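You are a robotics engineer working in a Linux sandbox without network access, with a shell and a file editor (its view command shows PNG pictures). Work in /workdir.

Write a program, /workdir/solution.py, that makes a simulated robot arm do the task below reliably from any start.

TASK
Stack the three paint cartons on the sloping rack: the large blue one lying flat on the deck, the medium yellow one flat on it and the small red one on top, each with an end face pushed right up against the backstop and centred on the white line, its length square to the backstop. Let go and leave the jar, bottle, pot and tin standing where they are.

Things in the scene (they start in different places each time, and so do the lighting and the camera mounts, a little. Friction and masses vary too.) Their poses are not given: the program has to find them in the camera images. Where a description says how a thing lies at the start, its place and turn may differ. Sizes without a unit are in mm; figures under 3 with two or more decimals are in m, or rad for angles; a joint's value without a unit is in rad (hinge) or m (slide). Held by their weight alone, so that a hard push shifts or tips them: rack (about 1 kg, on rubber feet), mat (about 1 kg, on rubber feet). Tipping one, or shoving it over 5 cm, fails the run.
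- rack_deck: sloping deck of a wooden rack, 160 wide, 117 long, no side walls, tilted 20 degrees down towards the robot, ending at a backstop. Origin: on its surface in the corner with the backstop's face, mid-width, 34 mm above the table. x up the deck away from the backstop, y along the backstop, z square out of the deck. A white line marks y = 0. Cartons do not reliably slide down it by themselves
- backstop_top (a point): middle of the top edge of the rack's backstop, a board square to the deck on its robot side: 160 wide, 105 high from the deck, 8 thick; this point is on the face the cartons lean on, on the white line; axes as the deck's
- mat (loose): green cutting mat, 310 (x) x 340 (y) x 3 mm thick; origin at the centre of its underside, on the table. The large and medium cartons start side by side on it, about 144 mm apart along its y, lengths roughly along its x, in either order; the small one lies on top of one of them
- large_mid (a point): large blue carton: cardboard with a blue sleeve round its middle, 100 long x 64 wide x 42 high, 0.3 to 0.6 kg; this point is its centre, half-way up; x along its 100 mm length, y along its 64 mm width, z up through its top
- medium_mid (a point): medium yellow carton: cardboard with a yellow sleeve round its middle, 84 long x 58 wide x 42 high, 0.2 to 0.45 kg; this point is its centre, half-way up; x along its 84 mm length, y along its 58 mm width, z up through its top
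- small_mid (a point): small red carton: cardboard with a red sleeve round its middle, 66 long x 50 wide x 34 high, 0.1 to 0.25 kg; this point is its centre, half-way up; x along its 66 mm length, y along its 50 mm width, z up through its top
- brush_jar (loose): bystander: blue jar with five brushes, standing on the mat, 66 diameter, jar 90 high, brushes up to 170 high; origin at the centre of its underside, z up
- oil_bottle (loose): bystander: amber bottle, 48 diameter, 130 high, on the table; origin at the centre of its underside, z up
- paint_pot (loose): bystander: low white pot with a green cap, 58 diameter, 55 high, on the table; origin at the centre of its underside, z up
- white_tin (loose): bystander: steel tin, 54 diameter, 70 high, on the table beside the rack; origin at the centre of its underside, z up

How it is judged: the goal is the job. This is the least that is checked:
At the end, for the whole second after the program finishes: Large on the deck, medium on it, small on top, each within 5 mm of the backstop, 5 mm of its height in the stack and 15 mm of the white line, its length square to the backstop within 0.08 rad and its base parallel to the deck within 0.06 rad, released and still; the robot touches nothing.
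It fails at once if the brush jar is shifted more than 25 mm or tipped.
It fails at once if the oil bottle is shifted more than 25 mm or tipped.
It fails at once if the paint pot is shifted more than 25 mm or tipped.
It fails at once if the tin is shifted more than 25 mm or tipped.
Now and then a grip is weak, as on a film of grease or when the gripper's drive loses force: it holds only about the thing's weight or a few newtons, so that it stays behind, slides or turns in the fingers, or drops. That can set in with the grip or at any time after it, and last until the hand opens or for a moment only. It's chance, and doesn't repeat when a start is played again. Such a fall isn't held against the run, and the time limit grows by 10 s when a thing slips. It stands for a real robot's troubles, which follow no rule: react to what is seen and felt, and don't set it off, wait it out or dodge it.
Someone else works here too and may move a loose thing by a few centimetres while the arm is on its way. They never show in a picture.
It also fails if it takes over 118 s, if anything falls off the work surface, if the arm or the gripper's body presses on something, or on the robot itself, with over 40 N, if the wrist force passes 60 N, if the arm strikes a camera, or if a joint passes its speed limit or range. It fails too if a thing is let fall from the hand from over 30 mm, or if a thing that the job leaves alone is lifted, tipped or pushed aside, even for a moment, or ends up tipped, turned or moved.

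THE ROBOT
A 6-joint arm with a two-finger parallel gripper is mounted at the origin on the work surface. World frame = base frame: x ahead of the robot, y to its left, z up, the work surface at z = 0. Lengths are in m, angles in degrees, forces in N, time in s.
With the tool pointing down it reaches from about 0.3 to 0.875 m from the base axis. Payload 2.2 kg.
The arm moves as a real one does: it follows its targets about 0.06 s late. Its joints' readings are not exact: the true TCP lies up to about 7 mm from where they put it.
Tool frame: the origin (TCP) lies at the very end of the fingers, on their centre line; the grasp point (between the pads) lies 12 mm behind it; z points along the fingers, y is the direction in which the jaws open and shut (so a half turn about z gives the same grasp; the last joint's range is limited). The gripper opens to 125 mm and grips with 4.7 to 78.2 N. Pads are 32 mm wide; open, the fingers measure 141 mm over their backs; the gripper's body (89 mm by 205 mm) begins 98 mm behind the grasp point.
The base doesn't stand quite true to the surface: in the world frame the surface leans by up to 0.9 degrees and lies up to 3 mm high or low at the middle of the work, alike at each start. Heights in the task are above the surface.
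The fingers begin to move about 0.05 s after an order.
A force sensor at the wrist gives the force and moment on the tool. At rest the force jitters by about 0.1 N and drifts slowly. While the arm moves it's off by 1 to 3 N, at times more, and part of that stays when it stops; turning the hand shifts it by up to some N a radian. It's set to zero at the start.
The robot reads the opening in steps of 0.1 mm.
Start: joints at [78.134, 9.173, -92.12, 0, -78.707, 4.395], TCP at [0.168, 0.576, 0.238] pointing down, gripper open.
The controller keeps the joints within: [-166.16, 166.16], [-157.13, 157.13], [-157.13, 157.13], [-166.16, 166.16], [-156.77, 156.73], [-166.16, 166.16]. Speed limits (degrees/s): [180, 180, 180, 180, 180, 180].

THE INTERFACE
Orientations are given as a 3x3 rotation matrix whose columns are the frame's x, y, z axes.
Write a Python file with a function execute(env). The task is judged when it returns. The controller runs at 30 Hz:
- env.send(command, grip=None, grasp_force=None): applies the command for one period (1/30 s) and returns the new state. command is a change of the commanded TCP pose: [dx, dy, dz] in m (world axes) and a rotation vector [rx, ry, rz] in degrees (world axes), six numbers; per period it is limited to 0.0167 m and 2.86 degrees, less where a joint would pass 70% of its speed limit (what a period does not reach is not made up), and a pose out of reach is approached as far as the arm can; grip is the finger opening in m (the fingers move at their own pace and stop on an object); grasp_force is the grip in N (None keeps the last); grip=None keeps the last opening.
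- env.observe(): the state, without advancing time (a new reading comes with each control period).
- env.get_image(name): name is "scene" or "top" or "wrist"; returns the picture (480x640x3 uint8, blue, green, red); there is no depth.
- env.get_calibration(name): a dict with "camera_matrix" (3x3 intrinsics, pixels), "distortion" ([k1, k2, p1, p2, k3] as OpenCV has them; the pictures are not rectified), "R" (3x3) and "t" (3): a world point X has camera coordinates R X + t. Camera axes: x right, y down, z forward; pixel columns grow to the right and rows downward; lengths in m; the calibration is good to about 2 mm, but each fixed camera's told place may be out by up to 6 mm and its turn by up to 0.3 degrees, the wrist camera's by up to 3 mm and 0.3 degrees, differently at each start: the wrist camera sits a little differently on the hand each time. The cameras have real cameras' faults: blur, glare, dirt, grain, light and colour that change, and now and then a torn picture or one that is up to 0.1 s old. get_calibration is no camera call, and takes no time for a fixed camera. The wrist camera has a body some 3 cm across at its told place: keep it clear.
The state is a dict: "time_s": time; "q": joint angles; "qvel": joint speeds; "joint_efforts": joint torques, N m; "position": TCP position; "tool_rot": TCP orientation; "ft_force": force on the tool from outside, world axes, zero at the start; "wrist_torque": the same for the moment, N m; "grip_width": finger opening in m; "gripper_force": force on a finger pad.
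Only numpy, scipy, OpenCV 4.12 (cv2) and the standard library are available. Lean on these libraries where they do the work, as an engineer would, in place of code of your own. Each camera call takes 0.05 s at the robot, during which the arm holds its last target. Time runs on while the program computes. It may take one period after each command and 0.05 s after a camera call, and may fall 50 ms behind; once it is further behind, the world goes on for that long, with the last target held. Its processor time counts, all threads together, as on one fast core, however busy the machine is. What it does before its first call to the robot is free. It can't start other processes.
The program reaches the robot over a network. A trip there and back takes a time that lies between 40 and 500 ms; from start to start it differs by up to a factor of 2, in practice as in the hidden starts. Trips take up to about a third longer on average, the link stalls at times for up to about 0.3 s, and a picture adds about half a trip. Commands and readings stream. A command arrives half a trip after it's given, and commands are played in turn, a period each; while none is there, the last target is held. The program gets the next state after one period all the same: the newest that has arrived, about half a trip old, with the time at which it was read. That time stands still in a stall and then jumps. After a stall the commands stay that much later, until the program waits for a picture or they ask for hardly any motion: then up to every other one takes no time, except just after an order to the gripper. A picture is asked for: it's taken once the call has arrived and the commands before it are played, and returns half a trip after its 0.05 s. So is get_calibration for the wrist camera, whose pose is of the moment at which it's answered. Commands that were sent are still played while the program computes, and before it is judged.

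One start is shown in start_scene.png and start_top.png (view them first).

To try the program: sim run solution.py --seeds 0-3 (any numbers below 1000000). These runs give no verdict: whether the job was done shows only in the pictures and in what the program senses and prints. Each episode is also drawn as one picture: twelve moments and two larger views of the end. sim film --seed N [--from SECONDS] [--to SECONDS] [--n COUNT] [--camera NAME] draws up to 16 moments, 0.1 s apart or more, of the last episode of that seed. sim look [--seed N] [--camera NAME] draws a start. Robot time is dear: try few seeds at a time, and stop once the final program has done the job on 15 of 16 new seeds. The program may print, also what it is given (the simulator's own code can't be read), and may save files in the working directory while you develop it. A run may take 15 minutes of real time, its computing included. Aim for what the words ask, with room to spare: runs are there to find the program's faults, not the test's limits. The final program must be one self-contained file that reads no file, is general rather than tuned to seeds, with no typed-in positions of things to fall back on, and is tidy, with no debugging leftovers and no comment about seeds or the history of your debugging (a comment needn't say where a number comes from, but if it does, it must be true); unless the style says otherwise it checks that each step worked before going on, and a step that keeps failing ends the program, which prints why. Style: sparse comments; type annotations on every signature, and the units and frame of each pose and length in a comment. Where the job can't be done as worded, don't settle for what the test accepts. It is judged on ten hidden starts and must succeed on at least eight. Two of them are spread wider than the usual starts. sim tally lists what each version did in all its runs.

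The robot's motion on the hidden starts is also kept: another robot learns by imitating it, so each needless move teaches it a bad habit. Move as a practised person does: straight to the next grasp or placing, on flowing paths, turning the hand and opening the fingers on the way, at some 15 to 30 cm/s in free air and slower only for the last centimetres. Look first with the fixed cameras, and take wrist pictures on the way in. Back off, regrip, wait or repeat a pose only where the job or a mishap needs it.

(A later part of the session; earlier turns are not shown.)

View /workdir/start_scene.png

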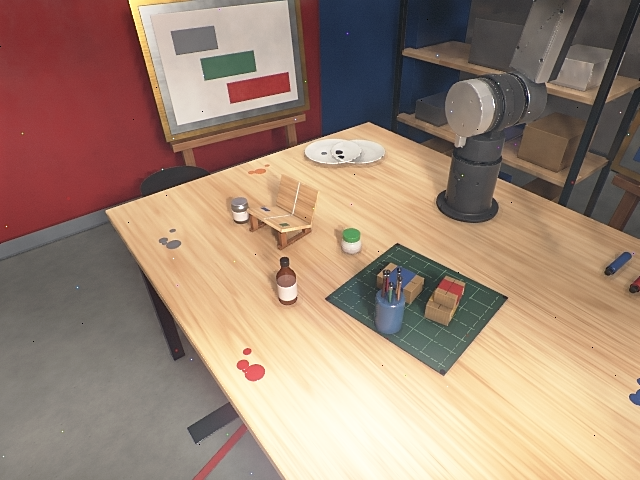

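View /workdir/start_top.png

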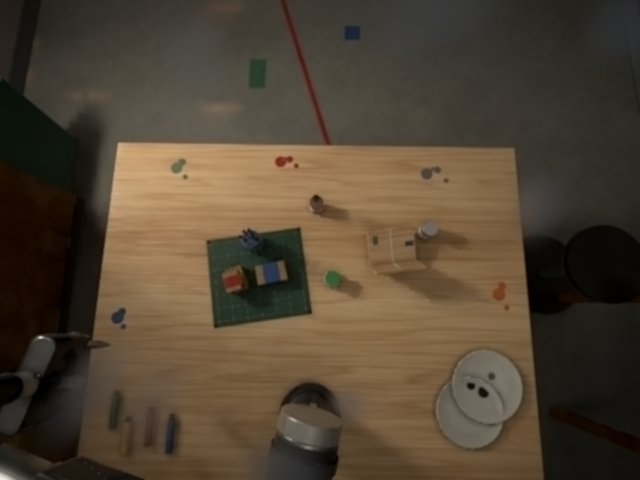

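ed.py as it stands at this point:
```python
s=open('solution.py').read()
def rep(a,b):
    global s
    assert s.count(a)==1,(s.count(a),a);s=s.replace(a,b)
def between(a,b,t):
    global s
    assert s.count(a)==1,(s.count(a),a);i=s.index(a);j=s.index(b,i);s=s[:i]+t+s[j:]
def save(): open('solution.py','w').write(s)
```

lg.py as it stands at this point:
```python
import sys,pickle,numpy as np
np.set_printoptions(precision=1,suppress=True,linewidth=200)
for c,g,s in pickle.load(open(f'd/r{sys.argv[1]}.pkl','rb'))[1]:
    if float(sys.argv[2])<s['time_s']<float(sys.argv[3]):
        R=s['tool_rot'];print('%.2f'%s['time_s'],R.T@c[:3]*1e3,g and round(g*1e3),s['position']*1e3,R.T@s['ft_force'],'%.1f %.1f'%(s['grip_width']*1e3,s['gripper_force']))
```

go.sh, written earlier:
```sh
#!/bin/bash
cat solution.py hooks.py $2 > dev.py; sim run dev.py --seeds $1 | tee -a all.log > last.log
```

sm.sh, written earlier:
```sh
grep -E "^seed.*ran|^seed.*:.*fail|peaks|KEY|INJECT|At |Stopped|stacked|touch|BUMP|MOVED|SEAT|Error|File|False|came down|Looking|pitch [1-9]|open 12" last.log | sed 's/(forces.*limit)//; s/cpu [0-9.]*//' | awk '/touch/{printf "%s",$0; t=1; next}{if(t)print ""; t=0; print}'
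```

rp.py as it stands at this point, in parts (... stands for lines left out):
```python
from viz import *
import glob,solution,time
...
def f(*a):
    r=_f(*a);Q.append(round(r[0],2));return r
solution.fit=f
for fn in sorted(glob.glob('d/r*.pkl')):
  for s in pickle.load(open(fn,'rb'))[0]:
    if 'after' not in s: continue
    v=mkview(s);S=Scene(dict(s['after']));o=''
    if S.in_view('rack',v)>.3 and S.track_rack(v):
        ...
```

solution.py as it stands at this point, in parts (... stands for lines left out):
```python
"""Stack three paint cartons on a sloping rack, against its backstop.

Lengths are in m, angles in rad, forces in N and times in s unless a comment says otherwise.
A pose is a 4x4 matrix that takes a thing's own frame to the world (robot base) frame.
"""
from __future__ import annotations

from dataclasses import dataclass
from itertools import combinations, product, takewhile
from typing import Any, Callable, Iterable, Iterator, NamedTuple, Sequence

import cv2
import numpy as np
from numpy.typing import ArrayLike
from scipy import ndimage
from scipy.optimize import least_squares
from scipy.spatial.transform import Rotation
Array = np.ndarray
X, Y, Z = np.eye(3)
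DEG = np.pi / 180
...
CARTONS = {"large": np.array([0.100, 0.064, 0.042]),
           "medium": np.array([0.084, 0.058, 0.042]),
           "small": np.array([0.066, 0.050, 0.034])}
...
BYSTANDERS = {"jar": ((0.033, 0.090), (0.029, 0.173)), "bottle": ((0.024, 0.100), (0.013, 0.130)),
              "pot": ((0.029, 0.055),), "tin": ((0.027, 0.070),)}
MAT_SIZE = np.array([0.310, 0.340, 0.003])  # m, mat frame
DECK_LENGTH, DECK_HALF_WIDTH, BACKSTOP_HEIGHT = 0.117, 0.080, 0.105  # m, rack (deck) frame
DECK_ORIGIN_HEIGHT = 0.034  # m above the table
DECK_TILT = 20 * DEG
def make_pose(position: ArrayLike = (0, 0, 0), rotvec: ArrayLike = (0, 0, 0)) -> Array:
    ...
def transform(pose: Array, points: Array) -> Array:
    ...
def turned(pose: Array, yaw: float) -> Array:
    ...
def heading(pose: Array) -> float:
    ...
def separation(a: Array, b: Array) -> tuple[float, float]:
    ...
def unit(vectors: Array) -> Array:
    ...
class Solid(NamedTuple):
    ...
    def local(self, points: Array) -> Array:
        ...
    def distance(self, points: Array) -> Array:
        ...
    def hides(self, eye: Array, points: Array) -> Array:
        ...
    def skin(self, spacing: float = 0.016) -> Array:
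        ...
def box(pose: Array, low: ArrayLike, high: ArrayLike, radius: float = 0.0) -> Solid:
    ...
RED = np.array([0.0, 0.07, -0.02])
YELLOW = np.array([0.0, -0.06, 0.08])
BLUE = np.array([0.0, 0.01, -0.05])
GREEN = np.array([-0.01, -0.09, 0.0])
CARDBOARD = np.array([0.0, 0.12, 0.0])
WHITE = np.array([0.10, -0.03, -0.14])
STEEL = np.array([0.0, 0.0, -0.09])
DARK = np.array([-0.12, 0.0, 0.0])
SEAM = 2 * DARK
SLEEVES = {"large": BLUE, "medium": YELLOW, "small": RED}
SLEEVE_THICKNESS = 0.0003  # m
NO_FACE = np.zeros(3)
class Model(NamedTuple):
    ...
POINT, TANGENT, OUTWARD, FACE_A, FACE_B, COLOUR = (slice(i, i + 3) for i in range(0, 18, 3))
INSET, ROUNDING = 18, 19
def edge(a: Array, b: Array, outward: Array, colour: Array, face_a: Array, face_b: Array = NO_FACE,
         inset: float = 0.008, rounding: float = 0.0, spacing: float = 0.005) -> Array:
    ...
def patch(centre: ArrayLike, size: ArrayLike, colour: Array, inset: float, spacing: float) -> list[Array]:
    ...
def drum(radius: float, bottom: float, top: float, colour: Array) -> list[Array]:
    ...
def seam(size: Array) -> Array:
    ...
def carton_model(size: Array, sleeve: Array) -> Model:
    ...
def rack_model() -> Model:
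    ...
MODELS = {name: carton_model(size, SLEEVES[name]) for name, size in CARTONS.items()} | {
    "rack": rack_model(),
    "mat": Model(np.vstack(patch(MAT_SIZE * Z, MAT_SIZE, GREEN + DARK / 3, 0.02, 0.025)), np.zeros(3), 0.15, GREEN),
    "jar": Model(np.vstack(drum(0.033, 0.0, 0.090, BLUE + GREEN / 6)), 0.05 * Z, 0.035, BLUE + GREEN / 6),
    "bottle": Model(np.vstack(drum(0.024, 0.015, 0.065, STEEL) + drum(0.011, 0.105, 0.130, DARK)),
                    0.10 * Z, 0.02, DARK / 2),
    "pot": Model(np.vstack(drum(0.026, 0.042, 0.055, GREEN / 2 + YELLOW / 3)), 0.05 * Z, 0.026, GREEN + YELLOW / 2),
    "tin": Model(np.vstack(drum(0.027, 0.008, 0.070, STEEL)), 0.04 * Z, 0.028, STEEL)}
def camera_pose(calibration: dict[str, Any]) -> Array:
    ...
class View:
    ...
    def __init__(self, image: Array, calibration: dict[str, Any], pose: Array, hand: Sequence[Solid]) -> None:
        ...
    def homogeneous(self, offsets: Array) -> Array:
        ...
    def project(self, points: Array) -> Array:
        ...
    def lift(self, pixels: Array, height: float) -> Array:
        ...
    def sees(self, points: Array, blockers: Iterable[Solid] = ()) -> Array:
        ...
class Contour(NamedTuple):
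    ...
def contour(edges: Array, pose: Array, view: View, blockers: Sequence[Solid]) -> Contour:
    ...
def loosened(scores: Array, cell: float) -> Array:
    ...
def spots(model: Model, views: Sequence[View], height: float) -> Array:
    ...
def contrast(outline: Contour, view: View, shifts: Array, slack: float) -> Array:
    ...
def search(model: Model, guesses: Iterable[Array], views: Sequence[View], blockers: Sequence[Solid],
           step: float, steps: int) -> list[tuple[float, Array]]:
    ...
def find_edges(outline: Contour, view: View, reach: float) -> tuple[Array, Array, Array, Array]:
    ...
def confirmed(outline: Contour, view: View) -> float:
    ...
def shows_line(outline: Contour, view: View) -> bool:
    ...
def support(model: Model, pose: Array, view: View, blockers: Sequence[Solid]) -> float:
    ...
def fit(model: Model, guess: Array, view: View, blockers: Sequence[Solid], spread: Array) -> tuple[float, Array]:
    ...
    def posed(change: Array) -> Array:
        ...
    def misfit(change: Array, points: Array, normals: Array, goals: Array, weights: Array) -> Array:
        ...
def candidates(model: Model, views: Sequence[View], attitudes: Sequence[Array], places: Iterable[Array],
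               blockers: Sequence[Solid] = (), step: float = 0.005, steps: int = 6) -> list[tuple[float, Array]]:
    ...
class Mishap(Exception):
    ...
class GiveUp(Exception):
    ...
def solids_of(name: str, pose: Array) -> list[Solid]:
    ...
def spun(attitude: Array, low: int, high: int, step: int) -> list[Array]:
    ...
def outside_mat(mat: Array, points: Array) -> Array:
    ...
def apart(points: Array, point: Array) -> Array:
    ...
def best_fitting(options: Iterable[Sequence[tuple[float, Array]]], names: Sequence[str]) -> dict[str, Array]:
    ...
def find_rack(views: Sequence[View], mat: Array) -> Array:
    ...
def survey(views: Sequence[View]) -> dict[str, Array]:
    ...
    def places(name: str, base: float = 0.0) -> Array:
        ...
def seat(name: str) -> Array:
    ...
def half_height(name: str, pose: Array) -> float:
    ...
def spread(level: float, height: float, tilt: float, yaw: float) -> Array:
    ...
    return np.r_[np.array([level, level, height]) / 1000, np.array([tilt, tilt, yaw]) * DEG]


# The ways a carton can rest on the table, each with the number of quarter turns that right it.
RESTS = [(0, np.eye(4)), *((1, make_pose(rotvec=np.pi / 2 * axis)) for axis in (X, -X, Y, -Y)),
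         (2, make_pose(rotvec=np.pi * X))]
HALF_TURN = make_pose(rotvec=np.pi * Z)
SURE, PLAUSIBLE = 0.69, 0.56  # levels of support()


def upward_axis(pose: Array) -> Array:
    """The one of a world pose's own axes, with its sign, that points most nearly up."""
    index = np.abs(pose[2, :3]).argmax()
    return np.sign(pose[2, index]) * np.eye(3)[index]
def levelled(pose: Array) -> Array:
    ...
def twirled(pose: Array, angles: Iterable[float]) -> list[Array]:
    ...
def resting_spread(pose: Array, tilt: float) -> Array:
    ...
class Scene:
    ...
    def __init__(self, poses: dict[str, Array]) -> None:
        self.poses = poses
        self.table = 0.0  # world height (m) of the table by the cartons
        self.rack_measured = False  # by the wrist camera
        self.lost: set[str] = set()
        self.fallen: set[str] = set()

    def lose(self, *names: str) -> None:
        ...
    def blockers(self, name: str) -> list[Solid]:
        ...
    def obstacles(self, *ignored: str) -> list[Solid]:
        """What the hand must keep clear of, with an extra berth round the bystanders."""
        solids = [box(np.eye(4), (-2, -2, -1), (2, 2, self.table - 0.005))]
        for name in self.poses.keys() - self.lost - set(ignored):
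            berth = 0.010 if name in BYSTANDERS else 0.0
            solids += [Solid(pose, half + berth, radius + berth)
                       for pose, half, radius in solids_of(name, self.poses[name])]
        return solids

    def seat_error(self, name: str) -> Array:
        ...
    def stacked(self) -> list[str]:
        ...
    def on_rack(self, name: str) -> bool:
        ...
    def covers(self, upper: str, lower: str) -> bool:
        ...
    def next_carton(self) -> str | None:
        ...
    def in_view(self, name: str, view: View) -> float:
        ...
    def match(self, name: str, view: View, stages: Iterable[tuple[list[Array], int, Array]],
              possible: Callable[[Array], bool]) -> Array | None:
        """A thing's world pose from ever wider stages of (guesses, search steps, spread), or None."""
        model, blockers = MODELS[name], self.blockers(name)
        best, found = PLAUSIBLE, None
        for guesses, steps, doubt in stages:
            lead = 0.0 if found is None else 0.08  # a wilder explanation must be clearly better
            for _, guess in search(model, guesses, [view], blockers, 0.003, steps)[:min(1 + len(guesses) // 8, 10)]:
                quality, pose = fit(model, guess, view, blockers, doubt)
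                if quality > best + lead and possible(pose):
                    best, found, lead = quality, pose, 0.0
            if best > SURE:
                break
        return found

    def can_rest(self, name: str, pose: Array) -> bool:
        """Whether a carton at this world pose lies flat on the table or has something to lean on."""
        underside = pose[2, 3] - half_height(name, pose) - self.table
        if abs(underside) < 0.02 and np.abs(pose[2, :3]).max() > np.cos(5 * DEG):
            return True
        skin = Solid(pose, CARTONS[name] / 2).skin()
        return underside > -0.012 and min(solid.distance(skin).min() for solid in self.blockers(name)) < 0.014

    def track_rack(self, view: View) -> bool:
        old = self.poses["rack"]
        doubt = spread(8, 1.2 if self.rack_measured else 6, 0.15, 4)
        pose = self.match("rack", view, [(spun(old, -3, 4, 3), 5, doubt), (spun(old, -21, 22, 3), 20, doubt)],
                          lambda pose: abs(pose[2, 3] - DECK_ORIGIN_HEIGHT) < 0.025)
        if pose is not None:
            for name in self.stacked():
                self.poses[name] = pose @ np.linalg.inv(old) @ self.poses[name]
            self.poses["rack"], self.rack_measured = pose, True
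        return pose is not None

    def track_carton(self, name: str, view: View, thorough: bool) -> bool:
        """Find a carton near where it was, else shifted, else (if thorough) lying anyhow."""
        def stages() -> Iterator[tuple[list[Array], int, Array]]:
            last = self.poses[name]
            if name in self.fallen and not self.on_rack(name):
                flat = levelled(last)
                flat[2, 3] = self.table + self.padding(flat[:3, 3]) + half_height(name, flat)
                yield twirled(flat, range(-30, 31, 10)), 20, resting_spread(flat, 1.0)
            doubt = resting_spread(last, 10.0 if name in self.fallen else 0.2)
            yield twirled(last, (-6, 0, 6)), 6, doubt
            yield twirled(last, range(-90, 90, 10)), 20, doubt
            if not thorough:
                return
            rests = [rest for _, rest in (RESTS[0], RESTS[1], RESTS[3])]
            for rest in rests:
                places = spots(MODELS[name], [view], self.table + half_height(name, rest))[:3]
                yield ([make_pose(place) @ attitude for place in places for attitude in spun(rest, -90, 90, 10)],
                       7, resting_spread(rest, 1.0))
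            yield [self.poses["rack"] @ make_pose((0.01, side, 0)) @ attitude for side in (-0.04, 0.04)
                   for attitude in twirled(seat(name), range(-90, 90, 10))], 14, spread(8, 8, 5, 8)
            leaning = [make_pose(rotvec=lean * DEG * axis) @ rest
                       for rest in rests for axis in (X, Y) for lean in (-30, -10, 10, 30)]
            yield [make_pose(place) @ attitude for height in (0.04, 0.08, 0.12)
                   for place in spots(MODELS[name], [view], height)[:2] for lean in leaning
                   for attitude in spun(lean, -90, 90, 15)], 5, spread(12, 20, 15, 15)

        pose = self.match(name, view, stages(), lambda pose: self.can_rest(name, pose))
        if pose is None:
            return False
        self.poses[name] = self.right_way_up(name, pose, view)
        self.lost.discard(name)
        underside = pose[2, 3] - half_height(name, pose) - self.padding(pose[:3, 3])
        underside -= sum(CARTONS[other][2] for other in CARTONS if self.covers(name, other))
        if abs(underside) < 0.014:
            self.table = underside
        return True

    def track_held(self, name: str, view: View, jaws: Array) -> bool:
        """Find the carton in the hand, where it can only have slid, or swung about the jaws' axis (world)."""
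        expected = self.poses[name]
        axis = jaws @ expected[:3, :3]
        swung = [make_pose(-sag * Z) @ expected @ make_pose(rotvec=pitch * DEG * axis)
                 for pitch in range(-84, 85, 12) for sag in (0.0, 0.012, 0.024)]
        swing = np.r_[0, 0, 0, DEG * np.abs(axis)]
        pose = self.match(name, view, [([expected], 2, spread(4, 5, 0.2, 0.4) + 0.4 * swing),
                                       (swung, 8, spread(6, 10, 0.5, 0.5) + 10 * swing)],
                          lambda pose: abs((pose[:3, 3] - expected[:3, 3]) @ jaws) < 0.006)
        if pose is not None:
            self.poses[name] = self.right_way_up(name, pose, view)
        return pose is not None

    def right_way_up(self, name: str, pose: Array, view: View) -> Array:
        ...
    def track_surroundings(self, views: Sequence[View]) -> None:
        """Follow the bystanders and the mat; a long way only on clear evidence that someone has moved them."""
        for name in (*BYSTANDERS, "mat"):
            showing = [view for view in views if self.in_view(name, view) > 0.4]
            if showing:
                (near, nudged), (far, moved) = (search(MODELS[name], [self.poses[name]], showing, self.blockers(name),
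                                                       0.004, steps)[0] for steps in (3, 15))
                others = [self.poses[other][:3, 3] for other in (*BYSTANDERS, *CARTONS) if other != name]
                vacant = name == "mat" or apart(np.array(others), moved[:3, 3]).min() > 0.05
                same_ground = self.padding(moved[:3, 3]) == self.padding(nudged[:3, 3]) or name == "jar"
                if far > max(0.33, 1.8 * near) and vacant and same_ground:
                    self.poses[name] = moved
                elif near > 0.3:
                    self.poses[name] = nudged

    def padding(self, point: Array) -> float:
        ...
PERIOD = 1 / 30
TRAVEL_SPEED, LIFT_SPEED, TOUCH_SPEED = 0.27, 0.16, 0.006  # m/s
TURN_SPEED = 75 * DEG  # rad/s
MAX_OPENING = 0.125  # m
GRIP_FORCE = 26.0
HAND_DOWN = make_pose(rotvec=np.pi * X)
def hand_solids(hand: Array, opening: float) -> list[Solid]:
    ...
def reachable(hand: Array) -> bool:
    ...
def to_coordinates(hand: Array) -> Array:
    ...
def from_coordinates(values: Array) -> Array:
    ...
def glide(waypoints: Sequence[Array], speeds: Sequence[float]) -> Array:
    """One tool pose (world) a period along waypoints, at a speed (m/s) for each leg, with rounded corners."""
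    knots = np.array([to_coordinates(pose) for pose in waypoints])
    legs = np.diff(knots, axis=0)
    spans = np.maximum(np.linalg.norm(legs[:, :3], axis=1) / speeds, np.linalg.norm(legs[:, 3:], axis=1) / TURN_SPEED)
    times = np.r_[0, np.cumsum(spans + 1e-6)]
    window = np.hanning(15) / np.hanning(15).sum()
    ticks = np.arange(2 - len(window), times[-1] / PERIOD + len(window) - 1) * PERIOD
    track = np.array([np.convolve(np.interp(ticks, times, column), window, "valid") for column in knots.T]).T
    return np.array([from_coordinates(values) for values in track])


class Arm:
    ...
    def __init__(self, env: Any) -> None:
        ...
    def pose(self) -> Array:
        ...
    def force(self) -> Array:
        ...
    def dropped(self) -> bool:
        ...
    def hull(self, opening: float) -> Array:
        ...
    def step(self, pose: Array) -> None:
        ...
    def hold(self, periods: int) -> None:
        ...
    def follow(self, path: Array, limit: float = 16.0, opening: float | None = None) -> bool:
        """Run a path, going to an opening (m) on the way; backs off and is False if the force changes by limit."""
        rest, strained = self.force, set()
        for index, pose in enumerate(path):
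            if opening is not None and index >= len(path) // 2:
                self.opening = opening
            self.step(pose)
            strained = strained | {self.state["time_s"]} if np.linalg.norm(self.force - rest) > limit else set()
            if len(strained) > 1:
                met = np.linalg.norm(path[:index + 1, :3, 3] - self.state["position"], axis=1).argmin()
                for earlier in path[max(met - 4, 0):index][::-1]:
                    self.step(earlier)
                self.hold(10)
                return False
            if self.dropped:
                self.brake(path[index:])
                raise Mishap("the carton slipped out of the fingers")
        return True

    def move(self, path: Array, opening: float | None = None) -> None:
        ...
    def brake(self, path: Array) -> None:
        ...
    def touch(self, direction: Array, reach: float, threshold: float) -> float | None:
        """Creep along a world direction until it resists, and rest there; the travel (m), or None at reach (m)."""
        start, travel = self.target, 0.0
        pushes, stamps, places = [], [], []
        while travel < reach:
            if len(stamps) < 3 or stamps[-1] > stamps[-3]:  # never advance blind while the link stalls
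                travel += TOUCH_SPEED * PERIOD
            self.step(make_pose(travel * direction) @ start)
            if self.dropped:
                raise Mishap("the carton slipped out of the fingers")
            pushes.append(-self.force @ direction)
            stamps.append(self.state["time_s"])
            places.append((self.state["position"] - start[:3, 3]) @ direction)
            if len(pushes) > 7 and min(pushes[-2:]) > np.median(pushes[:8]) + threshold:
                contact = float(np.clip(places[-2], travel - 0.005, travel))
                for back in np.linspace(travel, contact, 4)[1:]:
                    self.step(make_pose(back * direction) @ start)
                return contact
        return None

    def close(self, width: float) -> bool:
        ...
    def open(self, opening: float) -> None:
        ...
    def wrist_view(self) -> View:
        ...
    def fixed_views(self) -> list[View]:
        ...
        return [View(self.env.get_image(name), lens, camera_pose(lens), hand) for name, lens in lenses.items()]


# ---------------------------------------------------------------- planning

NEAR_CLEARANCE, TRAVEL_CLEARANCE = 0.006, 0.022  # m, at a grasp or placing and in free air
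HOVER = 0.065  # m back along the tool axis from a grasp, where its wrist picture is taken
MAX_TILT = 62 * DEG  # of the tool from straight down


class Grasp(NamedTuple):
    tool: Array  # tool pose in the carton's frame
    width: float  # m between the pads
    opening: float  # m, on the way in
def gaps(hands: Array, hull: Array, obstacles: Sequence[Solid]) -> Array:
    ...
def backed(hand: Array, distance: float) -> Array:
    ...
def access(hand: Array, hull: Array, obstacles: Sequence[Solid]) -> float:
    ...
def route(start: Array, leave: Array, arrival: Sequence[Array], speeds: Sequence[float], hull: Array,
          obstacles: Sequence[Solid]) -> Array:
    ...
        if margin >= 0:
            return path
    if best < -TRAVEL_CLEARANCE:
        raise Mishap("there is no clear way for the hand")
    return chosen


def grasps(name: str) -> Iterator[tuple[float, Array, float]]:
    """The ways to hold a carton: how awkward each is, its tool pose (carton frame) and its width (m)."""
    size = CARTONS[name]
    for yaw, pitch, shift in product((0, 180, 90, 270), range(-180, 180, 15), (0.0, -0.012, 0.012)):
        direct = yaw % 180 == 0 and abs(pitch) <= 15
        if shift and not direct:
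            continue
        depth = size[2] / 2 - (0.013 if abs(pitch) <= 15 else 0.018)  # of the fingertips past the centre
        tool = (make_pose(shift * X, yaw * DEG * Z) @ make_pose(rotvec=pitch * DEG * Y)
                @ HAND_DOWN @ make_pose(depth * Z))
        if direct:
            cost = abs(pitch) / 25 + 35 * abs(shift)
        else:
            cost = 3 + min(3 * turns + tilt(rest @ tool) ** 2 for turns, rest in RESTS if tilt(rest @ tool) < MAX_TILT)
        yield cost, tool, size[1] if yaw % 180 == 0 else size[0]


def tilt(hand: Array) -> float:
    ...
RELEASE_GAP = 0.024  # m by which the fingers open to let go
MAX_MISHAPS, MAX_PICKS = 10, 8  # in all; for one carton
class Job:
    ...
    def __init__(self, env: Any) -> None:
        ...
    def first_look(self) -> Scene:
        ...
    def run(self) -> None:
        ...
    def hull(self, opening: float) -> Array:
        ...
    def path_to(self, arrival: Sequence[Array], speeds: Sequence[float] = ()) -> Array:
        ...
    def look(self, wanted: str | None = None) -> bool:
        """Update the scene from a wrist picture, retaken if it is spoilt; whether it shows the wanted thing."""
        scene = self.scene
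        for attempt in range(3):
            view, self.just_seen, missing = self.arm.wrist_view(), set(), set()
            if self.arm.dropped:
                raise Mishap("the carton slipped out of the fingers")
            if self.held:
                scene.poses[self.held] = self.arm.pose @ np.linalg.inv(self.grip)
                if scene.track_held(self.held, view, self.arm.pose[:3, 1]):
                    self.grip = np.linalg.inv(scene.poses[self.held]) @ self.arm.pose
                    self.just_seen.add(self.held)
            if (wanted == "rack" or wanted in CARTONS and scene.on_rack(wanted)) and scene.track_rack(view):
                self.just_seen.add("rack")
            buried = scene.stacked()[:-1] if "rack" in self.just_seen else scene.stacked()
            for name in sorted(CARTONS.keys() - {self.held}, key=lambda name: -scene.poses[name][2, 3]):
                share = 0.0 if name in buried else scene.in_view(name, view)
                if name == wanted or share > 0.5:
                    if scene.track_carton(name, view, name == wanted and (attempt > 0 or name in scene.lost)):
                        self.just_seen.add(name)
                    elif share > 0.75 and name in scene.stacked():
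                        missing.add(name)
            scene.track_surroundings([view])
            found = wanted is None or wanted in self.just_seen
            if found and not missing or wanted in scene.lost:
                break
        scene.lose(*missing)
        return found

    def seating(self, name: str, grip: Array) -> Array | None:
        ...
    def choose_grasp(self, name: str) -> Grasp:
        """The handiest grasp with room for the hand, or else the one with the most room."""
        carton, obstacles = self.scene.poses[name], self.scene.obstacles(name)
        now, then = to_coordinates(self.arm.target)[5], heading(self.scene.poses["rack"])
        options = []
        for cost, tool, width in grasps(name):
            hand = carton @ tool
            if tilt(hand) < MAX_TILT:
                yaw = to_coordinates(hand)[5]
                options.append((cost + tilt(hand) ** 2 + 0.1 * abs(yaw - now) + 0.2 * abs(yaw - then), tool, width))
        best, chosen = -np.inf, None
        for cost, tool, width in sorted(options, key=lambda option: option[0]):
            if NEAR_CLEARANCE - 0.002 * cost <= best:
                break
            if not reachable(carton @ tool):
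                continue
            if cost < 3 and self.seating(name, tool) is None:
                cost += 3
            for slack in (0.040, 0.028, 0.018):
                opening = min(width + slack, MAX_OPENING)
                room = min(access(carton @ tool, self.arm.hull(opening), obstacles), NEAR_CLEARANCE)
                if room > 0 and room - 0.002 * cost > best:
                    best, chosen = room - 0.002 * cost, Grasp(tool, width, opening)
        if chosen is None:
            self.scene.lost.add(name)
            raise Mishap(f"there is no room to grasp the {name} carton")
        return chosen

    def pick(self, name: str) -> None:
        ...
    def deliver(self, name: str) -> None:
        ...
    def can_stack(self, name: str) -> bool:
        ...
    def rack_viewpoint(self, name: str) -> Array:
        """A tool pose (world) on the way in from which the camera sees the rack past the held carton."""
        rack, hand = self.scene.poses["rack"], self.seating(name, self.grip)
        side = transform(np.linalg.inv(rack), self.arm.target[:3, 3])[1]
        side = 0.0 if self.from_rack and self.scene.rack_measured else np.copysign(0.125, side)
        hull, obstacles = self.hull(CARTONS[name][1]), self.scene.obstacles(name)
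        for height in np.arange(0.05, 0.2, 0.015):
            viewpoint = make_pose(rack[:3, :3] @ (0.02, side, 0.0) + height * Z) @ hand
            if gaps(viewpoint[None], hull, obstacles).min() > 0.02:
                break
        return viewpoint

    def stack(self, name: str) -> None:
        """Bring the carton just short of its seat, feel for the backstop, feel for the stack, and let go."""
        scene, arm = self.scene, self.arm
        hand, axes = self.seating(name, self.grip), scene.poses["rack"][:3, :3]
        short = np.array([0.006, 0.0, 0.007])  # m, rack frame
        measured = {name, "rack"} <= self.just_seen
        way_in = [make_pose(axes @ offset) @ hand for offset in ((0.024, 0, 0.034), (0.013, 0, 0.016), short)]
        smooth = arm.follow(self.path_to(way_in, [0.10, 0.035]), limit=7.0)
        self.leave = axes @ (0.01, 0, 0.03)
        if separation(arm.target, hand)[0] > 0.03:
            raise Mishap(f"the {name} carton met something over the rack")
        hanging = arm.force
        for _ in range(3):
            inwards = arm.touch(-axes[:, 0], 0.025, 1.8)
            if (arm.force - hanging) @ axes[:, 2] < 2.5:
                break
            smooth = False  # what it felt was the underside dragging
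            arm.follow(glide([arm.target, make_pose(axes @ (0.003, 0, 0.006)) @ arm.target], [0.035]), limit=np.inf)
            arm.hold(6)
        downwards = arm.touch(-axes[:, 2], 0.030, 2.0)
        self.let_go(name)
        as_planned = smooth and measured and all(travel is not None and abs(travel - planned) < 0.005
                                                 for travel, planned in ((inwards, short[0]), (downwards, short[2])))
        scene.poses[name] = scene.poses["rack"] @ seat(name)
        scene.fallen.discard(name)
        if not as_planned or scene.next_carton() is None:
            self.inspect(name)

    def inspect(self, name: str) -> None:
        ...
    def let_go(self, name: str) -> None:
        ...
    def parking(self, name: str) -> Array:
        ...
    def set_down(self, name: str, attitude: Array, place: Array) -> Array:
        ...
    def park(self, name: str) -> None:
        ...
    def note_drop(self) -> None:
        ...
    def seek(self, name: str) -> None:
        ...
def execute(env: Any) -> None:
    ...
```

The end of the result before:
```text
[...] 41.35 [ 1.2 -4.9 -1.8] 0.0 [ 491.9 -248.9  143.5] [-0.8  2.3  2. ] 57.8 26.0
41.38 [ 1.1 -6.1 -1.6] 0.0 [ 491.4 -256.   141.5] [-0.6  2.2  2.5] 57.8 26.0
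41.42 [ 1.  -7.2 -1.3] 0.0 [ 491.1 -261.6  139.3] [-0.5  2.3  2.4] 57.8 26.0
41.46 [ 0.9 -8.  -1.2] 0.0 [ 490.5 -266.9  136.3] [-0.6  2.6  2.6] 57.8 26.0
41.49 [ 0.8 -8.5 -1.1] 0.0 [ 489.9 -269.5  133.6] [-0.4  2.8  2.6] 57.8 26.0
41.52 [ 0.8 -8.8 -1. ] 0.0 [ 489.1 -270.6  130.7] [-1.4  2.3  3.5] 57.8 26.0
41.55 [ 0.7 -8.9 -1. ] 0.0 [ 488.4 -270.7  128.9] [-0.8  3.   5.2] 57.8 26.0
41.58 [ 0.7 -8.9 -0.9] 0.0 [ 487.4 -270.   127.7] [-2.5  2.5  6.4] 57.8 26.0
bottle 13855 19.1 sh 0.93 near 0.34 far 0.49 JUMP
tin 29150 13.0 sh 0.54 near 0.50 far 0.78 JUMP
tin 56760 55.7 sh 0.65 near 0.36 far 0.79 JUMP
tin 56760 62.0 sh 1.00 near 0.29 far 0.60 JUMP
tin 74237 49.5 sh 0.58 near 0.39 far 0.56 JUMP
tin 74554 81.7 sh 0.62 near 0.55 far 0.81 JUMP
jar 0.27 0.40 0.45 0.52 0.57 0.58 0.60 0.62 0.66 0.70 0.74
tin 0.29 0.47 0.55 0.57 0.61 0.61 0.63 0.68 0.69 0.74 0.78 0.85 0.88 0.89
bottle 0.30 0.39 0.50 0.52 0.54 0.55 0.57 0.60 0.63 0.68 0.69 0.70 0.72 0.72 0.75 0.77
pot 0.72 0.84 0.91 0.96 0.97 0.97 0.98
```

```bash
cd /workdir; python3 - <<'E'
from ed import *
rep("from dataclasses import dataclass\n","from collections import deque\n")
between("        rest, strained = self.force","    def move(",'''        rest = self.force
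        changes = deque([np.zeros(3)] * 4, 4)  # averaged, as a stall of the link jolts the arm
        for index, pose in enumerate(path):
            if opening is not None and index >= len(path) // 2:
                self.opening = opening
            stamp = self.state["time_s"]
            self.step(pose)
            if self.state["time_s"] > stamp:
                changes.append(self.force - rest)
            if np.linalg.norm(np.mean(changes, axis=0)) > limit:
                self.retrace(path[:index + 1])
                return False
            if self.dropped:
                if pose[2, 3] < self.state["position"][2] - 0.003:
                    self.retrace(path[:index + 1])
                else:
                    self.brake(path[index:])
                raise Mishap("the carton slipped out of the fingers")
        return True

    def retrace(self, path: Array) -> None:
        """Go back along the path sent so far, to just before where the arm was last reported."""
        reported = np.linalg.norm(path[:, :3, 3] - self.state["position"], axis=1).argmin()
        for pose in path[max(reported - 4, 0):][::-1]:
            self.step(pose)
        self.hold(10)

''')
rep("""    spans = np.maximum(np.linalg.norm(legs[:, :3], axis=1) / speeds, np.linalg.norm(legs[:, 3:], axis=1) / TURN_SPEED)
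""","""    turns = np.linalg.norm(legs[:, 3:] * (1.8, 1.8, 1), axis=1)  # tilting asks more of the joints than yawing
    spans = np.maximum(np.linalg.norm(legs[:, :3], axis=1) / speeds, turns / TURN_SPEED)
""")
rep("""              possible: Callable[[Array], bool]) -> Array | None:
        \"\"\"A thing's world pose from ever wider stages of (guesses, search steps, spread), or None.\"\"\"""","""              possible: Callable[[Array], bool], credit: float = 0.0) -> Array | None:
        \"\"\"A thing's world pose from ever wider stages of (guesses, search steps, spread), or None.

        credit is added to the first stage's support, where touch has already spoken for it.
        \"\"\"""")
rep("""                if quality > best + lead and possible(pose):
                    best, found, lead = quality, pose, 0.0
            if best > SURE:
                break
""","""                if quality + credit > best + lead and possible(pose):
                    best, found, lead = quality + credit, pose, 0.0
            if best - credit > (SURE if steps else CERTAIN):
                break
            credit = 0.0
""")
rep("SURE, PLAUSIBLE = 0.69, 0.56","CERTAIN, SURE, PLAUSIBLE = 0.8, 0.69, 0.56")
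rep("""            yield twirled(last, (-6, 0, 6)), 6, doubt
""","""            yield [last], 0, doubt
            yield twirled(last, (-6, 0, 6)), 6, doubt
""")
rep("""        pose = self.match(name, view, stages(), lambda pose: self.can_rest(name, pose))
""","""        def possible(pose: Array) -> bool:
            outline = contour(MODELS[name].edges, pose, view, self.blockers(name))
            return self.can_rest(name, pose) and outline.share > 0.4

        pose = self.match(name, view, stages(), possible, 0.14 * (name in self.stacked()))
""")
rep("""        if abs(underside) < 0.02 and np.abs(pose[2, :3]).max() > np.cos(5 * DEG):
            return True
        skin = Solid(pose, CARTONS[name] / 2).skin()
""","""        skin = Solid(pose, CARTONS[name] / 2).skin()
        if any(solid.distance(pose[:3, 3]) < 0.005 for solid in solids_of("rack", self.poses["rack"])):
            return False
        if abs(underside) < 0.02 and np.abs(pose[2, :3]).max() > np.cos(5 * DEG):
            return True
""")
between("        pose = self.match(name, view, [([expected], 2","        if pose is not None:\n            self.poses[name] = self.right","""        firm, loose = spread(4, 4, 0.2, 0.4) + 0.4 * swing, spread(6, 10, 0.5, 0.5) + 10 * swing
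        pose = self.match(name, view, [([expected], 0, firm), ([expected], 2, firm + 3 * swing), (swung, 8, loose)],
                          lambda pose: abs((pose[:3, 3] - expected[:3, 3]) @ jaws) < 0.006, 0.06)
""")
between("                others = [self.poses[other]","                same_ground","""                centre = transform(moved, 0.03 * Z)
                vacant = name == "mat" or all(solid.distance(centre) > 0.022 for solid in self.blockers(name))
""")
rep("berth = 0.010 if name","berth = self.berth if name")
rep("        self.rack_measured = False  #","        self.berth = 0.010  # m of extra room kept round the bystanders\n        self.rack_measured = False  #")
between("    def track_rack","    def track_carton",'''    def track_rack(self, view: View, thorough: bool) -> bool:
        """Find the rack near where it was or (if thorough) further off; the stack moves with it."""
        old = self.poses["rack"]
        doubt = spread(8, 1.2 if self.rack_measured else 6, 0.15, 4)
        stages = [(spun(old, -3, 4, 3), 5, doubt), (spun(old, -21, 22, 3), 20, doubt)]
        pose = self.match("rack", view, stages[:1 + thorough],
                          lambda pose: abs(pose[2, 3] - DECK_ORIGIN_HEIGHT) < 0.025)
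        if pose is None:
            return False
        for name in self.stacked():
            self.poses[name] = pose @ np.linalg.inv(old) @ self.poses[name]
        self.poses["rack"] = pose
        self.rack_measured |= thorough
        return True

''')
between('            if (wanted == "rack" or wanted in',"            for name in sorted(CARTONS.keys()",'''            at_rack = wanted == "rack" or wanted in CARTONS and scene.on_rack(wanted)
            if (at_rack or scene.in_view("rack", view) > 0.4) and scene.track_rack(view, at_rack):
                self.just_seen.add("rack")
            buried = scene.stacked()[:-1] if at_rack and "rack" in self.just_seen else scene.stacked()
''')
between("def grasps(","def tilt(",'''@cache
def grasps(name: str) -> list[tuple[float, Array, float]]:
    """The ways to hold a carton: how awkward each is, its tool pose (carton frame) and its width (m)."""
    size, options = CARTONS[name], []
    for (jaws, first), flip, pitch in product(((Y, 0 * X), (X, Z), (Z, X)), (np.eye(4), HALF_TURN),
                                              range(-180, 180, 15)):
        centred = make_pose(rotvec=np.pi / 2 * first) @ make_pose(rotvec=pitch * DEG * Y) @ HAND_DOWN @ flip
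        if jaws is Y and abs(pitch) <= 15:
            for shift in (0.0, -0.012, 0.012):
                tool = make_pose(shift * X) @ backed(centred, 0.013 - size[2] / 2)
                options.append((abs(pitch) / 25 + 35 * abs(shift), tool, size[1]))
            continue
        cost = REGRASP_COST + min(REGRASP_COST * turns + tilt(rest @ centred) ** 2
                                  for turns, rest in RESTS if tilt(rest @ centred) < MAX_TILT)
        options.append((cost, backed(centred, 0.018 - size[2] / 2), size @ jaws))
        shallow = np.min(size / 2 / (np.abs(centred[:3, 2]) + 1e-6)) - 0.018
        if shallow > 0.005:
            options.append((cost + 1, backed(centred, shallow), size @ jaws))
    return options


''')
rep("from itertools","from functools import cache\nfrom itertools")
rep("MAX_TILT = 62","REGRASP_COST = 3.0  # of having to set a carton down on its way, on the scale of grasps()\nMAX_TILT = 62")
rep("""cost < 3 and self.seating(name, tool) is None:
                cost += 3""","""cost < REGRASP_COST and self.seating(name, tool) is None:
                cost += REGRASP_COST""")
rep("""            self.scene.lost.add(name)
            raise Mishap(f"there is no room to grasp""","""            self.scene.lost.add(name)
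            self.scene.berth /= 2
            raise Mishap(f"there is no room to grasp""")
rep("""        scene.fallen.discard(name)
""","""        scene.fallen.discard(name)
        scene.berth = BERTH
""")
rep("self.berth = 0.010  # m of extra room kept round the bystanders","self.berth = BERTH")
rep("CERTAIN, SURE, PLAUSIBLE =","BERTH = 0.010  # m of extra room kept round the bystanders\nCERTAIN, SURE, PLAUSIBLE =")
rep("np.array([0.006, 0.0, 0.007])","np.array([0.005, 0.0, 0.006])")
rep("((0.024, 0, 0.034), (0.013, 0, 0.016), short)","((0.020, 0, 0.024), (0.012, 0, 0.015), short)")
rep("self.path_to(way_in, [0.10, 0.035])","self.path_to(way_in, [0.06, 0.035])")
rep("np.arange(0.05, 0.2, 0.015)","np.arange(0.035, 0.2, 0.015)")
rep("separation(arm.target, hand)[0] > 0.03","separation(arm.target, hand)[0] > 0.025")
rep("arm.touch(-axes[:, 2], 0.030, 2.0)","arm.touch(-axes[:, 2], 0.030, 5.5)  # more than the friction on the backstop")
rep("arm.touch(-axes[:, 0], 0.025, 1.8)","arm.touch(-axes[:, 0], 0.025, 1.7)")
rep("np.clip(places[-2], travel","np.clip(places[-2] - 0.0002, travel")
save()
E
sed -i 's/S.track_rack(v)/S.track_rack(v,True)/' rp.py; python3 rp.py | grep -E "74554 (8|9)|74237 (43|49|62)|LOST|Error|File" | cut -c1-90,400-; ./go.sh 106-111; sh sm.sh
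```

```text
02938 11.6 None  rackz 1.5 LOST large True [0.0, 0.0, 0.0, 0.0, 0.0, 0.0, 0.91, 0.91, 0.62
13855 36.2 None  rackz 2.3 large [ 0.7 -0.1 -0.4 -0.3  0.1] q0.96 LOST medium False [0.0, 
13855 40.9 None  rackz 4.3 large [ 1.  -0.7 -0.2  0.1  0. ] q0.84 LOST medium False [0.42,
13855 43.6 None  rackz 3.6 large [ 1.1 -0.7 -0.2  0.   0. ] q0.84 LOST medium False [0.34,
13855 46.2 None  rackz 3.5 medium [-0.  0.  0.  0.  0.] q0.51 NOSEAM medium LOST medium Tr
13855 53.9 None  LOST medium False [0.73, 0.49, 0.0, 0.0, 0.0, 0.0, 0.0, 0.0, 0.0, 0.0, 0.
13855 58.6 None  rackz 3.7 large [ 1.  -2.   0.8 -1.1  0. ] q0.89 LOST medium True [0.86] 
13855 59.1 None  rackz 3.0 large [ 0.7 -1.8  0.4 -1.1  0. ] q0.83 LOST medium True [0.86] 
13855 59.8 None  rackz 2.8 large [ 0.9 -1.9  0.6 -1.1  0. ] q0.83 LOST medium True [0.81] 
13855 60.5 None  rackz 2.8 large [ 0.8 -1.8  0.5 -1.1  0. ] q0.84 LOST medium True [0.85] 
13855 61.1 None  rackz 2.7 large [ 0.9 -1.9  0.7 -1.1  0. ] q0.84 LOST medium True [0.86] 
48504 46.7 None  rackz -1.2 medium [ 1.5  1.1 -1.  -0.1  0. ] q0.85 LOST small True [0.27,
56760 19.2 None  rackz 1.9 LOST large False [0.0, 0.0, 0.0, 0.0, 0.0, 0.0, 0.72, 0.68, 0.0
56760 49.7 None  LOST small True [0.74, 0.74, 0.74, 0.74, 0.89, 0.65, 0.71, 0.71, 0.57, 0.
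74237 43.1 None  rackz -2.7 medium [-0.4 -2.7  0.3 -0.2  0. ] q0.33
74237 49.5 small  rackz -11.5 medium [ 0.8 -1.   8.5  0.8  0. ] q0.75
74237 62.3 None  rackz -5.5 medium [0. 0. 0. 0. 0.] q0.00 LOST small True [0.61, 0.63, 0.6
74554 32.6 None  rackz 0.2 large [-0.7 -1.2  0.9  0.4  0.1] q0.92 LOST medium True [0.62, 
74554 81.7 small  rackz -3.0 medium [-1.4 -0.5  0.4  0.8  0. ] q0.89
74554 90.6 None  rackz -0.3 small [-0.4 -0.3  1.7  0.2  0. ] q0.49
74554 92.7 None  rackz -0.4 small [-0.3 -0.4  1.6  0.3  0. ] q0.42 LOST small True [0.64, 
76177 31.8 None  LOST medium True [0.96] [0. 0. 1.]
seed 106: ran (51.32 s, 2.24 s of it while the program computed)
  peaks : {'wrist_N': 17.25, 'joint_speed': 0.34}
    KEY 58952
     14.6 touch 4.7     16.2 touch 6.8     25.3 touch 5.2
            SEAT large [0.6 1.  1.9 0.4 0. ]
     35.1 touch 5.8     37.0 touch 8.1
            SEAT medium [0.5 2.1 1.3 0.1 0. ]
     46.7 touch 4.1     48.1 touch 5.4
            SEAT small [-0.8 -1.   0.6  0.4  0. ]
    The three cartons are stacked.
seed 107: ran (58.93 s, 2.31 s of it while the program computed)
  peaks : {'wrist_N': 32.46, 'joint_speed': 0.64}
    KEY 62875
     10.4 touch 2.1     20.2 touch 6.0     21.6 touch 4.8
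            SEAT large [-0.7  1.4  0.8  0.3  0.1]
     32.0 touch 6.6     33.4 touch 4.8
            SEAT medium [ 1.7 -3.5 -2.1  2.6  0.1]
     43.8 touch 3.8     47.0 touch 15.4
            SEAT small [ 4.5  3.   3.3 -2.   0. ]
    At 48.9 s the small carton does not lie as it should.
     54.5 touch 4.8     55.5 touch 2.4
            SEAT small [-0.9 -2.8  2.   0.3  0. ]
    The three cartons are stacked.
seed 108: ran (62.58 s, 2.27 s of it while the program computed)
  peaks : {'wrist_N': 22.92, 'joint_speed': 0.42}
    KEY 52549
     10.1 touch 2.4     20.6 touch 6.8     22.3 touch 7.6
     27.9 close True [ 0. -0. -3.] pitch 0 open 124 [ 20.1  27.9 -93.6   0.1 -58.6 -61.8]
     31.4 touch 2.9
           MOVED jar [-12.  -8.   0.][0. 0. 0.]
            SEAT large [-0.7  1.6  0.7 -0.3  0. ]
     42.5 touch 8.2     43.9 touch 5.9
            SEAT medium [-1.5 -3.  -2.9  0.4  0.1]
     55.9 touch 7.7     59.2 touch 16.4
            SEAT small [ 3.4  0.2  0.6 -0.1  0. ]
    The three cartons are stacked.
seed 109: ran (48.91 s, 2.05 s of it while the program computed)
  peaks : {'wrist_N': 26.8, 'joint_speed': 0.53}
    KEY 27917
     12.8 touch 5.9     13.9 touch 4.5     22.6 touch 4.0
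            SEAT large [-0.3 -0.6  1.6 -0.7  0. ]
     32.5 touch 7.2     33.7 touch 3.7
            SEAT medium [-1.  -2.9 -1.3  0.4  0.1]
     44.1 touch 6.8     45.5 touch 3.6
            SEAT small [-0.8 -1.5  0.4 -1.   0. ]
    The three cartons are stacked.
seed 110: ran (48.79 s, 2.08 s of it while the program computed)
  peaks : {'wrist_N': 17.45, 'joint_speed': 0.35}
    KEY 13645
     11.4 touch 3.8     20.8 touch 3.8     21.9 touch 5.0
            SEAT large [-0.5 -0.9  0.6  0.5  0.1]
     33.3 touch 3.4     34.7 touch 6.9
            SEAT medium [-0.2 -1.1  1.1 -0.3  0. ]
     44.3 touch 2.7     45.5 touch 5.0
            SEAT small [-0.9 -0.3  0.6  0.5  0. ]
    The three cartons are stacked.
seed 111: ran (62.49 s, 2.89 s of it while the program computed)
  peaks : {'wrist_N': 24.58, 'joint_speed': 0.48}
    KEY 42520
           MOVED jar [ 8. 12.  0.][0. 0. 0.]
    At 9.2 s the carton slipped out of the fingers.
     19.7 touch 5.5     20.7 touch 1.9     30.5 touch 5.1
            SEAT large [-0.5 -1.1  1.5  0.2  0.1]
     40.5 touch 5.6     41.5 touch 3.2
    At 47.7 s the carton slipped out of the fingers.
            SEAT medium [-0.6  0.1  1.   0.3  0.1]
     58.1 touch 5.4     59.0 touch 1.6
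            SEAT small [-1.3 -2.2  3.1  0.   0. ]
    The three cartons are stacked.
```

```bash
cd /workdir; python3 lg.py 62875 43.2 47.8 | awk 'NR%3==0'; echo; python3 lg.py 52549 55.2 60 | awk 'NR%3==0'; sim film --seed 108 --from 55 --to 60.5 --n 12 --camera wrist; sim film --seed 107 --from 43 --to 48 --n 4 --camera scene
```

```text
43.26 [-0.2  0.  -0. ] 0.0 [ 436.2 -174.7  140.6] [-0.5  0.4  1.7] 49.8 25.1
43.40 [-0.2  0.  -0. ] 0.0 [ 435.5 -174.8  140.3] [-0.5  0.1  1.6] 49.8 25.1
43.47 [-0.2  0.  -0. ] 0.0 [ 435.1 -174.8  140.2] [-0.5  0.4  1.6] 49.8 25.1
43.60 [-0.2  0.  -0. ] 0.0 [ 434.7 -174.9  140.2] [ 0.5 -0.   1.6] 49.8 25.1
43.69 [-0.2  0.  -0. ] 0.0 [ 434.4 -174.9  140.2] [ 1.2 -0.3  1.4] 49.8 25.1
43.80 [ 1.5 -0.   0. ] 0.0 [ 434.  -174.9  140.2] [ 2.  -0.8  0.9] 49.8 25.1
43.90 [-0.  -0.   0.2] 0.0 [ 433.3 -175.1  139.9] [ 2.1 -0.1  0.9] 49.8 25.1
43.98 [-0.  -0.   0.2] 0.0 [ 432.5 -175.2  139.6] [ 2.  -0.   0.7] 49.8 25.1
44.10 [-0.  -0.   0.2] 0.0 [ 431.7 -175.2  139.1] [1.2 0.5 0.6] 49.8 25.1
44.18 [-0.   0.   0.2] 0.0 [ 432.5 -174.1  138.3] [-1.1 -0.3  1.6] 49.8 25.1
44.27 [-0.   0.   0.2] 0.0 [ 433.5 -174.   138.2] [-0.5  0.6  1.6] 49.8 25.1
44.38 [-0.   0.   0.2] 0.0 [ 433.7 -173.8  137.8] [-0.8  0.1  1.6] 49.8 25.1
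44.50 [-0.   0.   0.2] 0.0 [ 435.2 -174.2  138. ] [-0.4  0.3  1.5] 49.8 25.1
44.60 [-0.   0.   0.2] 0.0 [ 435.8 -174.3  137.7] [-0.8  0.   1.6] 49.8 25.1
44.67 [-0.   0.   0.2] 0.0 [ 436.1 -174.3  137.4] [-0.8  0.1  1.7] 49.8 25.1
44.80 [-0.  -0.   0.2] 0.0 [ 436.6 -174.4  136.8] [-0.6  0.3  1.7] 49.8 25.1
44.90 [-0.  -0.   0.2] 0.0 [ 436.9 -174.5  136.4] [-0.4  0.2  1.7] 49.8 25.1
45.00 [-0.  -0.   0.2] 0.0 [ 437.3 -174.5  136. ] [-0.5  0.2  1.6] 49.8 25.1
45.10 [-0.  -0.   0.2] 0.0 [ 437.8 -174.6  135.8] [-0.4 -0.1  0.6] 49.8 25.1
45.20 [-0.  -0.   0.2] 0.0 [ 438.2 -174.6  135.5] [-0.6 -0.2 -1.5] 49.8 25.1
45.30 [-0.  -0.   0.2] 0.0 [ 438.5 -174.6  135.1] [-0.5 -0.2 -1.5] 49.8 25.1
45.40 [-0.  -0.   0.2] 0.0 [ 438.9 -174.6  134.6] [-0.8 -0.4 -1.7] 49.8 25.1
45.50 [-0.  -0.   0.2] 0.0 [ 439.2 -174.5  134.1] [-0.5 -0.4 -1.6] 49.8 25.1
45.58 [-0.  -0.   0.2] 0.0 [ 439.3 -174.5  133.5] [-0.1 -0.4 -1.6] 49.8 25.1
45.70 [-0.  -0.   0.2] 0.0 [ 439.3 -174.5  132.5] [ 0.1 -0.1 -1.8] 49.8 25.1
45.79 [-0.  -0.   0.2] 0.0 [ 439.3 -174.5  131.8] [ 0.2  0.1 -1.6] 49.8 25.1
45.89 [-0.  -0.   0.2] 0.0 [ 439.3 -174.4  131.1] [-0.1  0.5 -1.8] 49.8 25.1
45.99 [-0.  -0.   0.2] 0.0 [ 439.4 -174.4  130.4] [-0.3  1.  -1.7] 49.8 25.1
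46.06 [-0.  -0.   0.2] 0.0 [ 439.5 -174.4  130. ] [-0.2  1.  -1.9] 49.8 25.1
46.15 [-0.  -0.   0.2] 0.0 [ 439.7 -174.3  129.4] [-0.3  1.4 -1.7] 49.8 25.1
46.27 [-0.  -0.   0.2] 0.0 [ 439.9 -174.3  128.7] [-0.2  1.7 -2. ] 49.8 25.1
46.38 [-0.  -0.   0.2] 0.0 [ 440.1 -174.2  128.2] [-0.3  1.7 -1.6] 49.8 25.1
46.43 [-0.  -0.   0.2] 0.0 [ 440.3 -174.2  127.8] [-0.5  1.8 -1.6] 49.8 25.1
46.58 [-0.  -0.   0.2] 0.0 [ 440.6 -174.1  127. ] [-0.4  1.9 -1.8] 49.8 25.1
46.67 [-0.  -0.   0.2] 0.0 [ 440.7 -174.1  126.5] [-0.4  2.1 -1.9] 49.8 25.1
46.77 [-0.  -0.   0.2] 0.0 [ 440.9 -174.   125.9] [-0.5  2.1 -1.9] 49.8 25.1
46.90 [ 0.   0.  -0.9] 0.0 [ 441.  -174.   125.8] [ -1.7   1.5 -10.1] 49.8 26.0
47.00 [0. 0. 0.] 74 [ 441.1 -174.1  125.7] [ -2.7   0.9 -16. ] 49.8 26.0
47.10 [0. 0. 0.] 74 [ 441.1 -174.1  125.7] [ -3.6   0.1 -21.7] 49.8 26.0
47.17 [0. 0. 0.] 74 [ 441.1 -174.1  125.7] [ -4.1  -0.2 -25.7] 49.8 26.0
47.26 [0. 0. 0.] 74 [ 441.1 -174.1  125.7] [ -4.    0.  -23.2] 49.8 26.0
47.38 [0. 0. 0.] 74 [ 440.9 -172.3  125. ] [-0.5 -1.7  0.6] 57.4 0.0
47.49 [ 0.  -0.  -0.2] 74 [ 440.9 -172.5  125. ] [ 0.2 -0.3  0.1] 72.4 0.0
47.58 [ 0.  -0.  -1.6] 74 [ 440.6 -172.5  124.6] [-0.4 -0.   0.6] 73.7 0.0
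47.70 [ 0.  -0.  -3.8] 74 [ 440.6 -172.8  124.9] [-0.3  0.1  0.3] 73.9 0.0
47.75 [-0.  -0.  -5.3] 74 [ 440.4 -172.7  124.7] [-0.4  0.1  0.6] 73.9 0.0

55.27 [-0.2 -0.  -0. ] 0.0 [ 611.3 -274.2  140.8] [-0.1  0.6  1.7] 49.8 26.0
55.37 [-0.2 -0.  -0. ] 0.0 [ 610.5 -274.2  140.5] [-0.6  0.4  1.9] 49.8 26.0
55.42 [-0.2 -0.  -0. ] 0.0 [ 610.2 -274.2  140.4] [-0.7  0.5  1.8] 49.8 26.0
55.58 [-0.2 -0.  -0. ] 0.0 [ 609.6 -274.2  140.2] [-0.1  0.5  1.8] 49.8 26.0
55.68 [-0.2 -0.  -0. ] 0.0 [ 609.5 -274.2  140.3] [0.6 0.3 1.9] 49.8 26.0
55.77 [-0.2 -0.  -0. ] 0.0 [ 609.3 -274.2  140.4] [ 1.4 -0.   1.5] 49.8 26.0
55.88 [1.6 0.  0. ] 0.0 [ 609.  -274.2  140.4] [ 2.  -0.2  1.1] 49.8 26.0
55.98 [-0.  -0.   0.2] 0.0 [ 608.4 -274.3  140.3] [ 2.2 -0.1  0.6] 49.8 26.0
56.03 [-0.  -0.   0.2] 0.0 [ 607.8 -274.3  140. ] [ 2.  -0.   0.8] 49.8 26.0
56.11 [-0.  -0.   0.2] 0.0 [ 607.  -274.4  139.6] [1.9 0.3 0.6] 49.8 26.0
56.28 [-0.   0.   0.2] 0.0 [ 608.5 -274.7  138.8] [0.3 0.8 2.6] 49.8 26.0
56.35 [-0.   0.   0.2] 0.0 [ 609.  -274.8  138.9] [-0.5  0.7  1.5] 49.8 26.0
56.47 [-0.   0.   0.2] 0.0 [ 609.1 -274.3  138.2] [-0.8  0.6  1.7] 49.8 26.0
56.57 [-0.   0.   0.2] 0.0 [ 609.9 -274.1  138.1] [-0.9  0.6  1.9] 49.8 26.0
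56.67 [-0.   0.   0.2] 0.0 [ 610.8 -274.2  137.9] [-0.7  0.7  1.7] 49.8 26.0
56.77 [-0.   0.   0.2] 0.0 [ 611.3 -274.1  137.4] [-0.7  0.6  1.6] 49.8 26.0
56.84 [-0.   0.   0.2] 0.0 [ 611.5 -274.1  137.1] [-0.7  0.6  1.6] 49.8 26.0
56.93 [-0.   0.   0.2] 0.0 [ 611.8 -274.2  136.6] [-0.8  0.6  1.8] 49.8 26.0
57.06 [-0.   0.   0.2] 0.0 [ 612.1 -274.2  136. ] [-0.8  0.6  1.4] 49.8 26.0
57.15 [-0.   0.   0.2] 0.0 [ 612.3 -274.3  135.5] [-0.9  0.6  1.8] 49.8 26.0
57.27 [-0.  -0.   0.2] 0.0 [ 612.6 -274.3  134.8] [-0.6  0.3  0.7] 49.8 26.0
57.35 [-0.  -0.   0.2] 0.0 [ 613.1 -274.4  134.8] [-0.  -0.1  0.7] 49.8 26.0
57.48 [-0.  -0.   0.2] 0.0 [ 613.4 -274.4  134.5] [-0.5 -0.4 -2.1] 49.8 26.0
57.55 [-0.  -0.   0.2] 0.0 [ 613.7 -274.4  134. ] [-0.4 -0.6 -2. ] 49.8 26.0
57.64 [-0.  -0.   0.2] 0.0 [ 614.  -274.4  133.5] [-0.1 -0.5 -2. ] 49.8 26.0
57.75 [-0.  -0.   0.2] 0.0 [ 614.2 -274.4  132.7] [-0.1 -0.4 -2.1] 49.8 26.0
57.86 [-0.  -0.   0.2] 0.0 [ 614.3 -274.4  132. ] [-0.  -0.3 -1.9] 49.8 26.0
57.98 [-0.  -0.   0.2] 0.0 [ 614.5 -274.4  131.3] [-0.3 -0.5 -2. ] 49.8 26.0
58.07 [-0.  -0.   0.2] 0.0 [ 614.7 -274.4  130.7] [-0.1 -0.3 -1.9] 49.8 26.0
58.17 [-0.  -0.   0.2] 0.0 [ 614.8 -274.4  130.1] [-0.6 -0.1 -2. ] 49.8 26.0
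58.27 [-0.  -0.   0.2] 0.0 [ 615.  -274.4  129.5] [-0.3 -0.3 -2. ] 49.8 26.0
58.38 [-0.  -0.   0.2] 0.0 [ 615.2 -274.4  128.9] [-0.2 -0.3 -2. ] 49.8 26.0
58.48 [-0.  -0.   0.2] 0.0 [ 615.4 -274.4  128.3] [-0.2 -0.2 -2.1] 49.8 26.0
58.55 [-0.  -0.   0.2] 0.0 [ 615.5 -274.4  127.9] [-0.2  0.  -2.1] 49.8 26.0
58.67 [-0.  -0.   0.2] 0.0 [ 615.8 -274.4  127.1] [-0.3  0.1 -2. ] 49.8 26.0
58.76 [-0.  -0.   0.2] 0.0 [ 615.9 -274.4  126.6] [-0.2  0.3 -2. ] 49.8 26.0
58.85 [-0.  -0.   0.2] 0.0 [ 616.1 -274.4  126.1] [-0.2  0.2 -2.1] 49.8 26.0
58.97 [-0.  -0.   0.2] 0.0 [ 616.3 -274.4  125.4] [-0.1  0.5 -2.1] 49.8 26.0
59.08 [-0.  -0.   0.2] 0.0 [ 616.4 -274.4  124.9] [-0.6  0.3 -3.6] 49.8 26.0
59.16 [ 0.   0.  -1.1] 0.0 [ 616.5 -274.4  124.9] [-1.3 -0.3 -8.9] 49.8 26.0
59.28 [0. 0. 0.] 74 [ 616.5 -274.5  124.8] [ -2.4  -1.1 -14.2] 49.8 26.0
59.36 [0. 0. 0.] 74 [ 616.5 -274.5  124.8] [ -3.   -1.6 -17.5] 49.8 26.0
59.47 [0. 0. 0.] 74 [ 616.5 -274.5  124.8] [ -3.8  -2.4 -22.2] 49.8 26.0
59.58 [0. 0. 0.] 74 [ 616.5 -274.5  124.8] [ -3.2  -1.4 -16.1] 49.8 26.0
59.67 [0. 0. 0.] 74 [ 616.8 -273.8  124.5] [-0.2 -0.2  0.1] 57.4 0.0
59.77 [ 0.   0.  -0.2] 74 [ 616.7 -274.1  124.5] [0.2 0.9 0.2] 71.8 0.0
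59.81 [ 0.   0.  -1.6] 74 [ 616.8 -274.   124.7] [0.2 0.6 0.1] 72.9 0.0
59.95 [ 0.  -0.  -3.8] 74 [ 616.3 -273.8  124.3] [-0.2  0.6  0.3] 73.9 0.0
picture: /workdir/pics/part_0_108.png
picture: /workdir/pics/part_1_107.png
```

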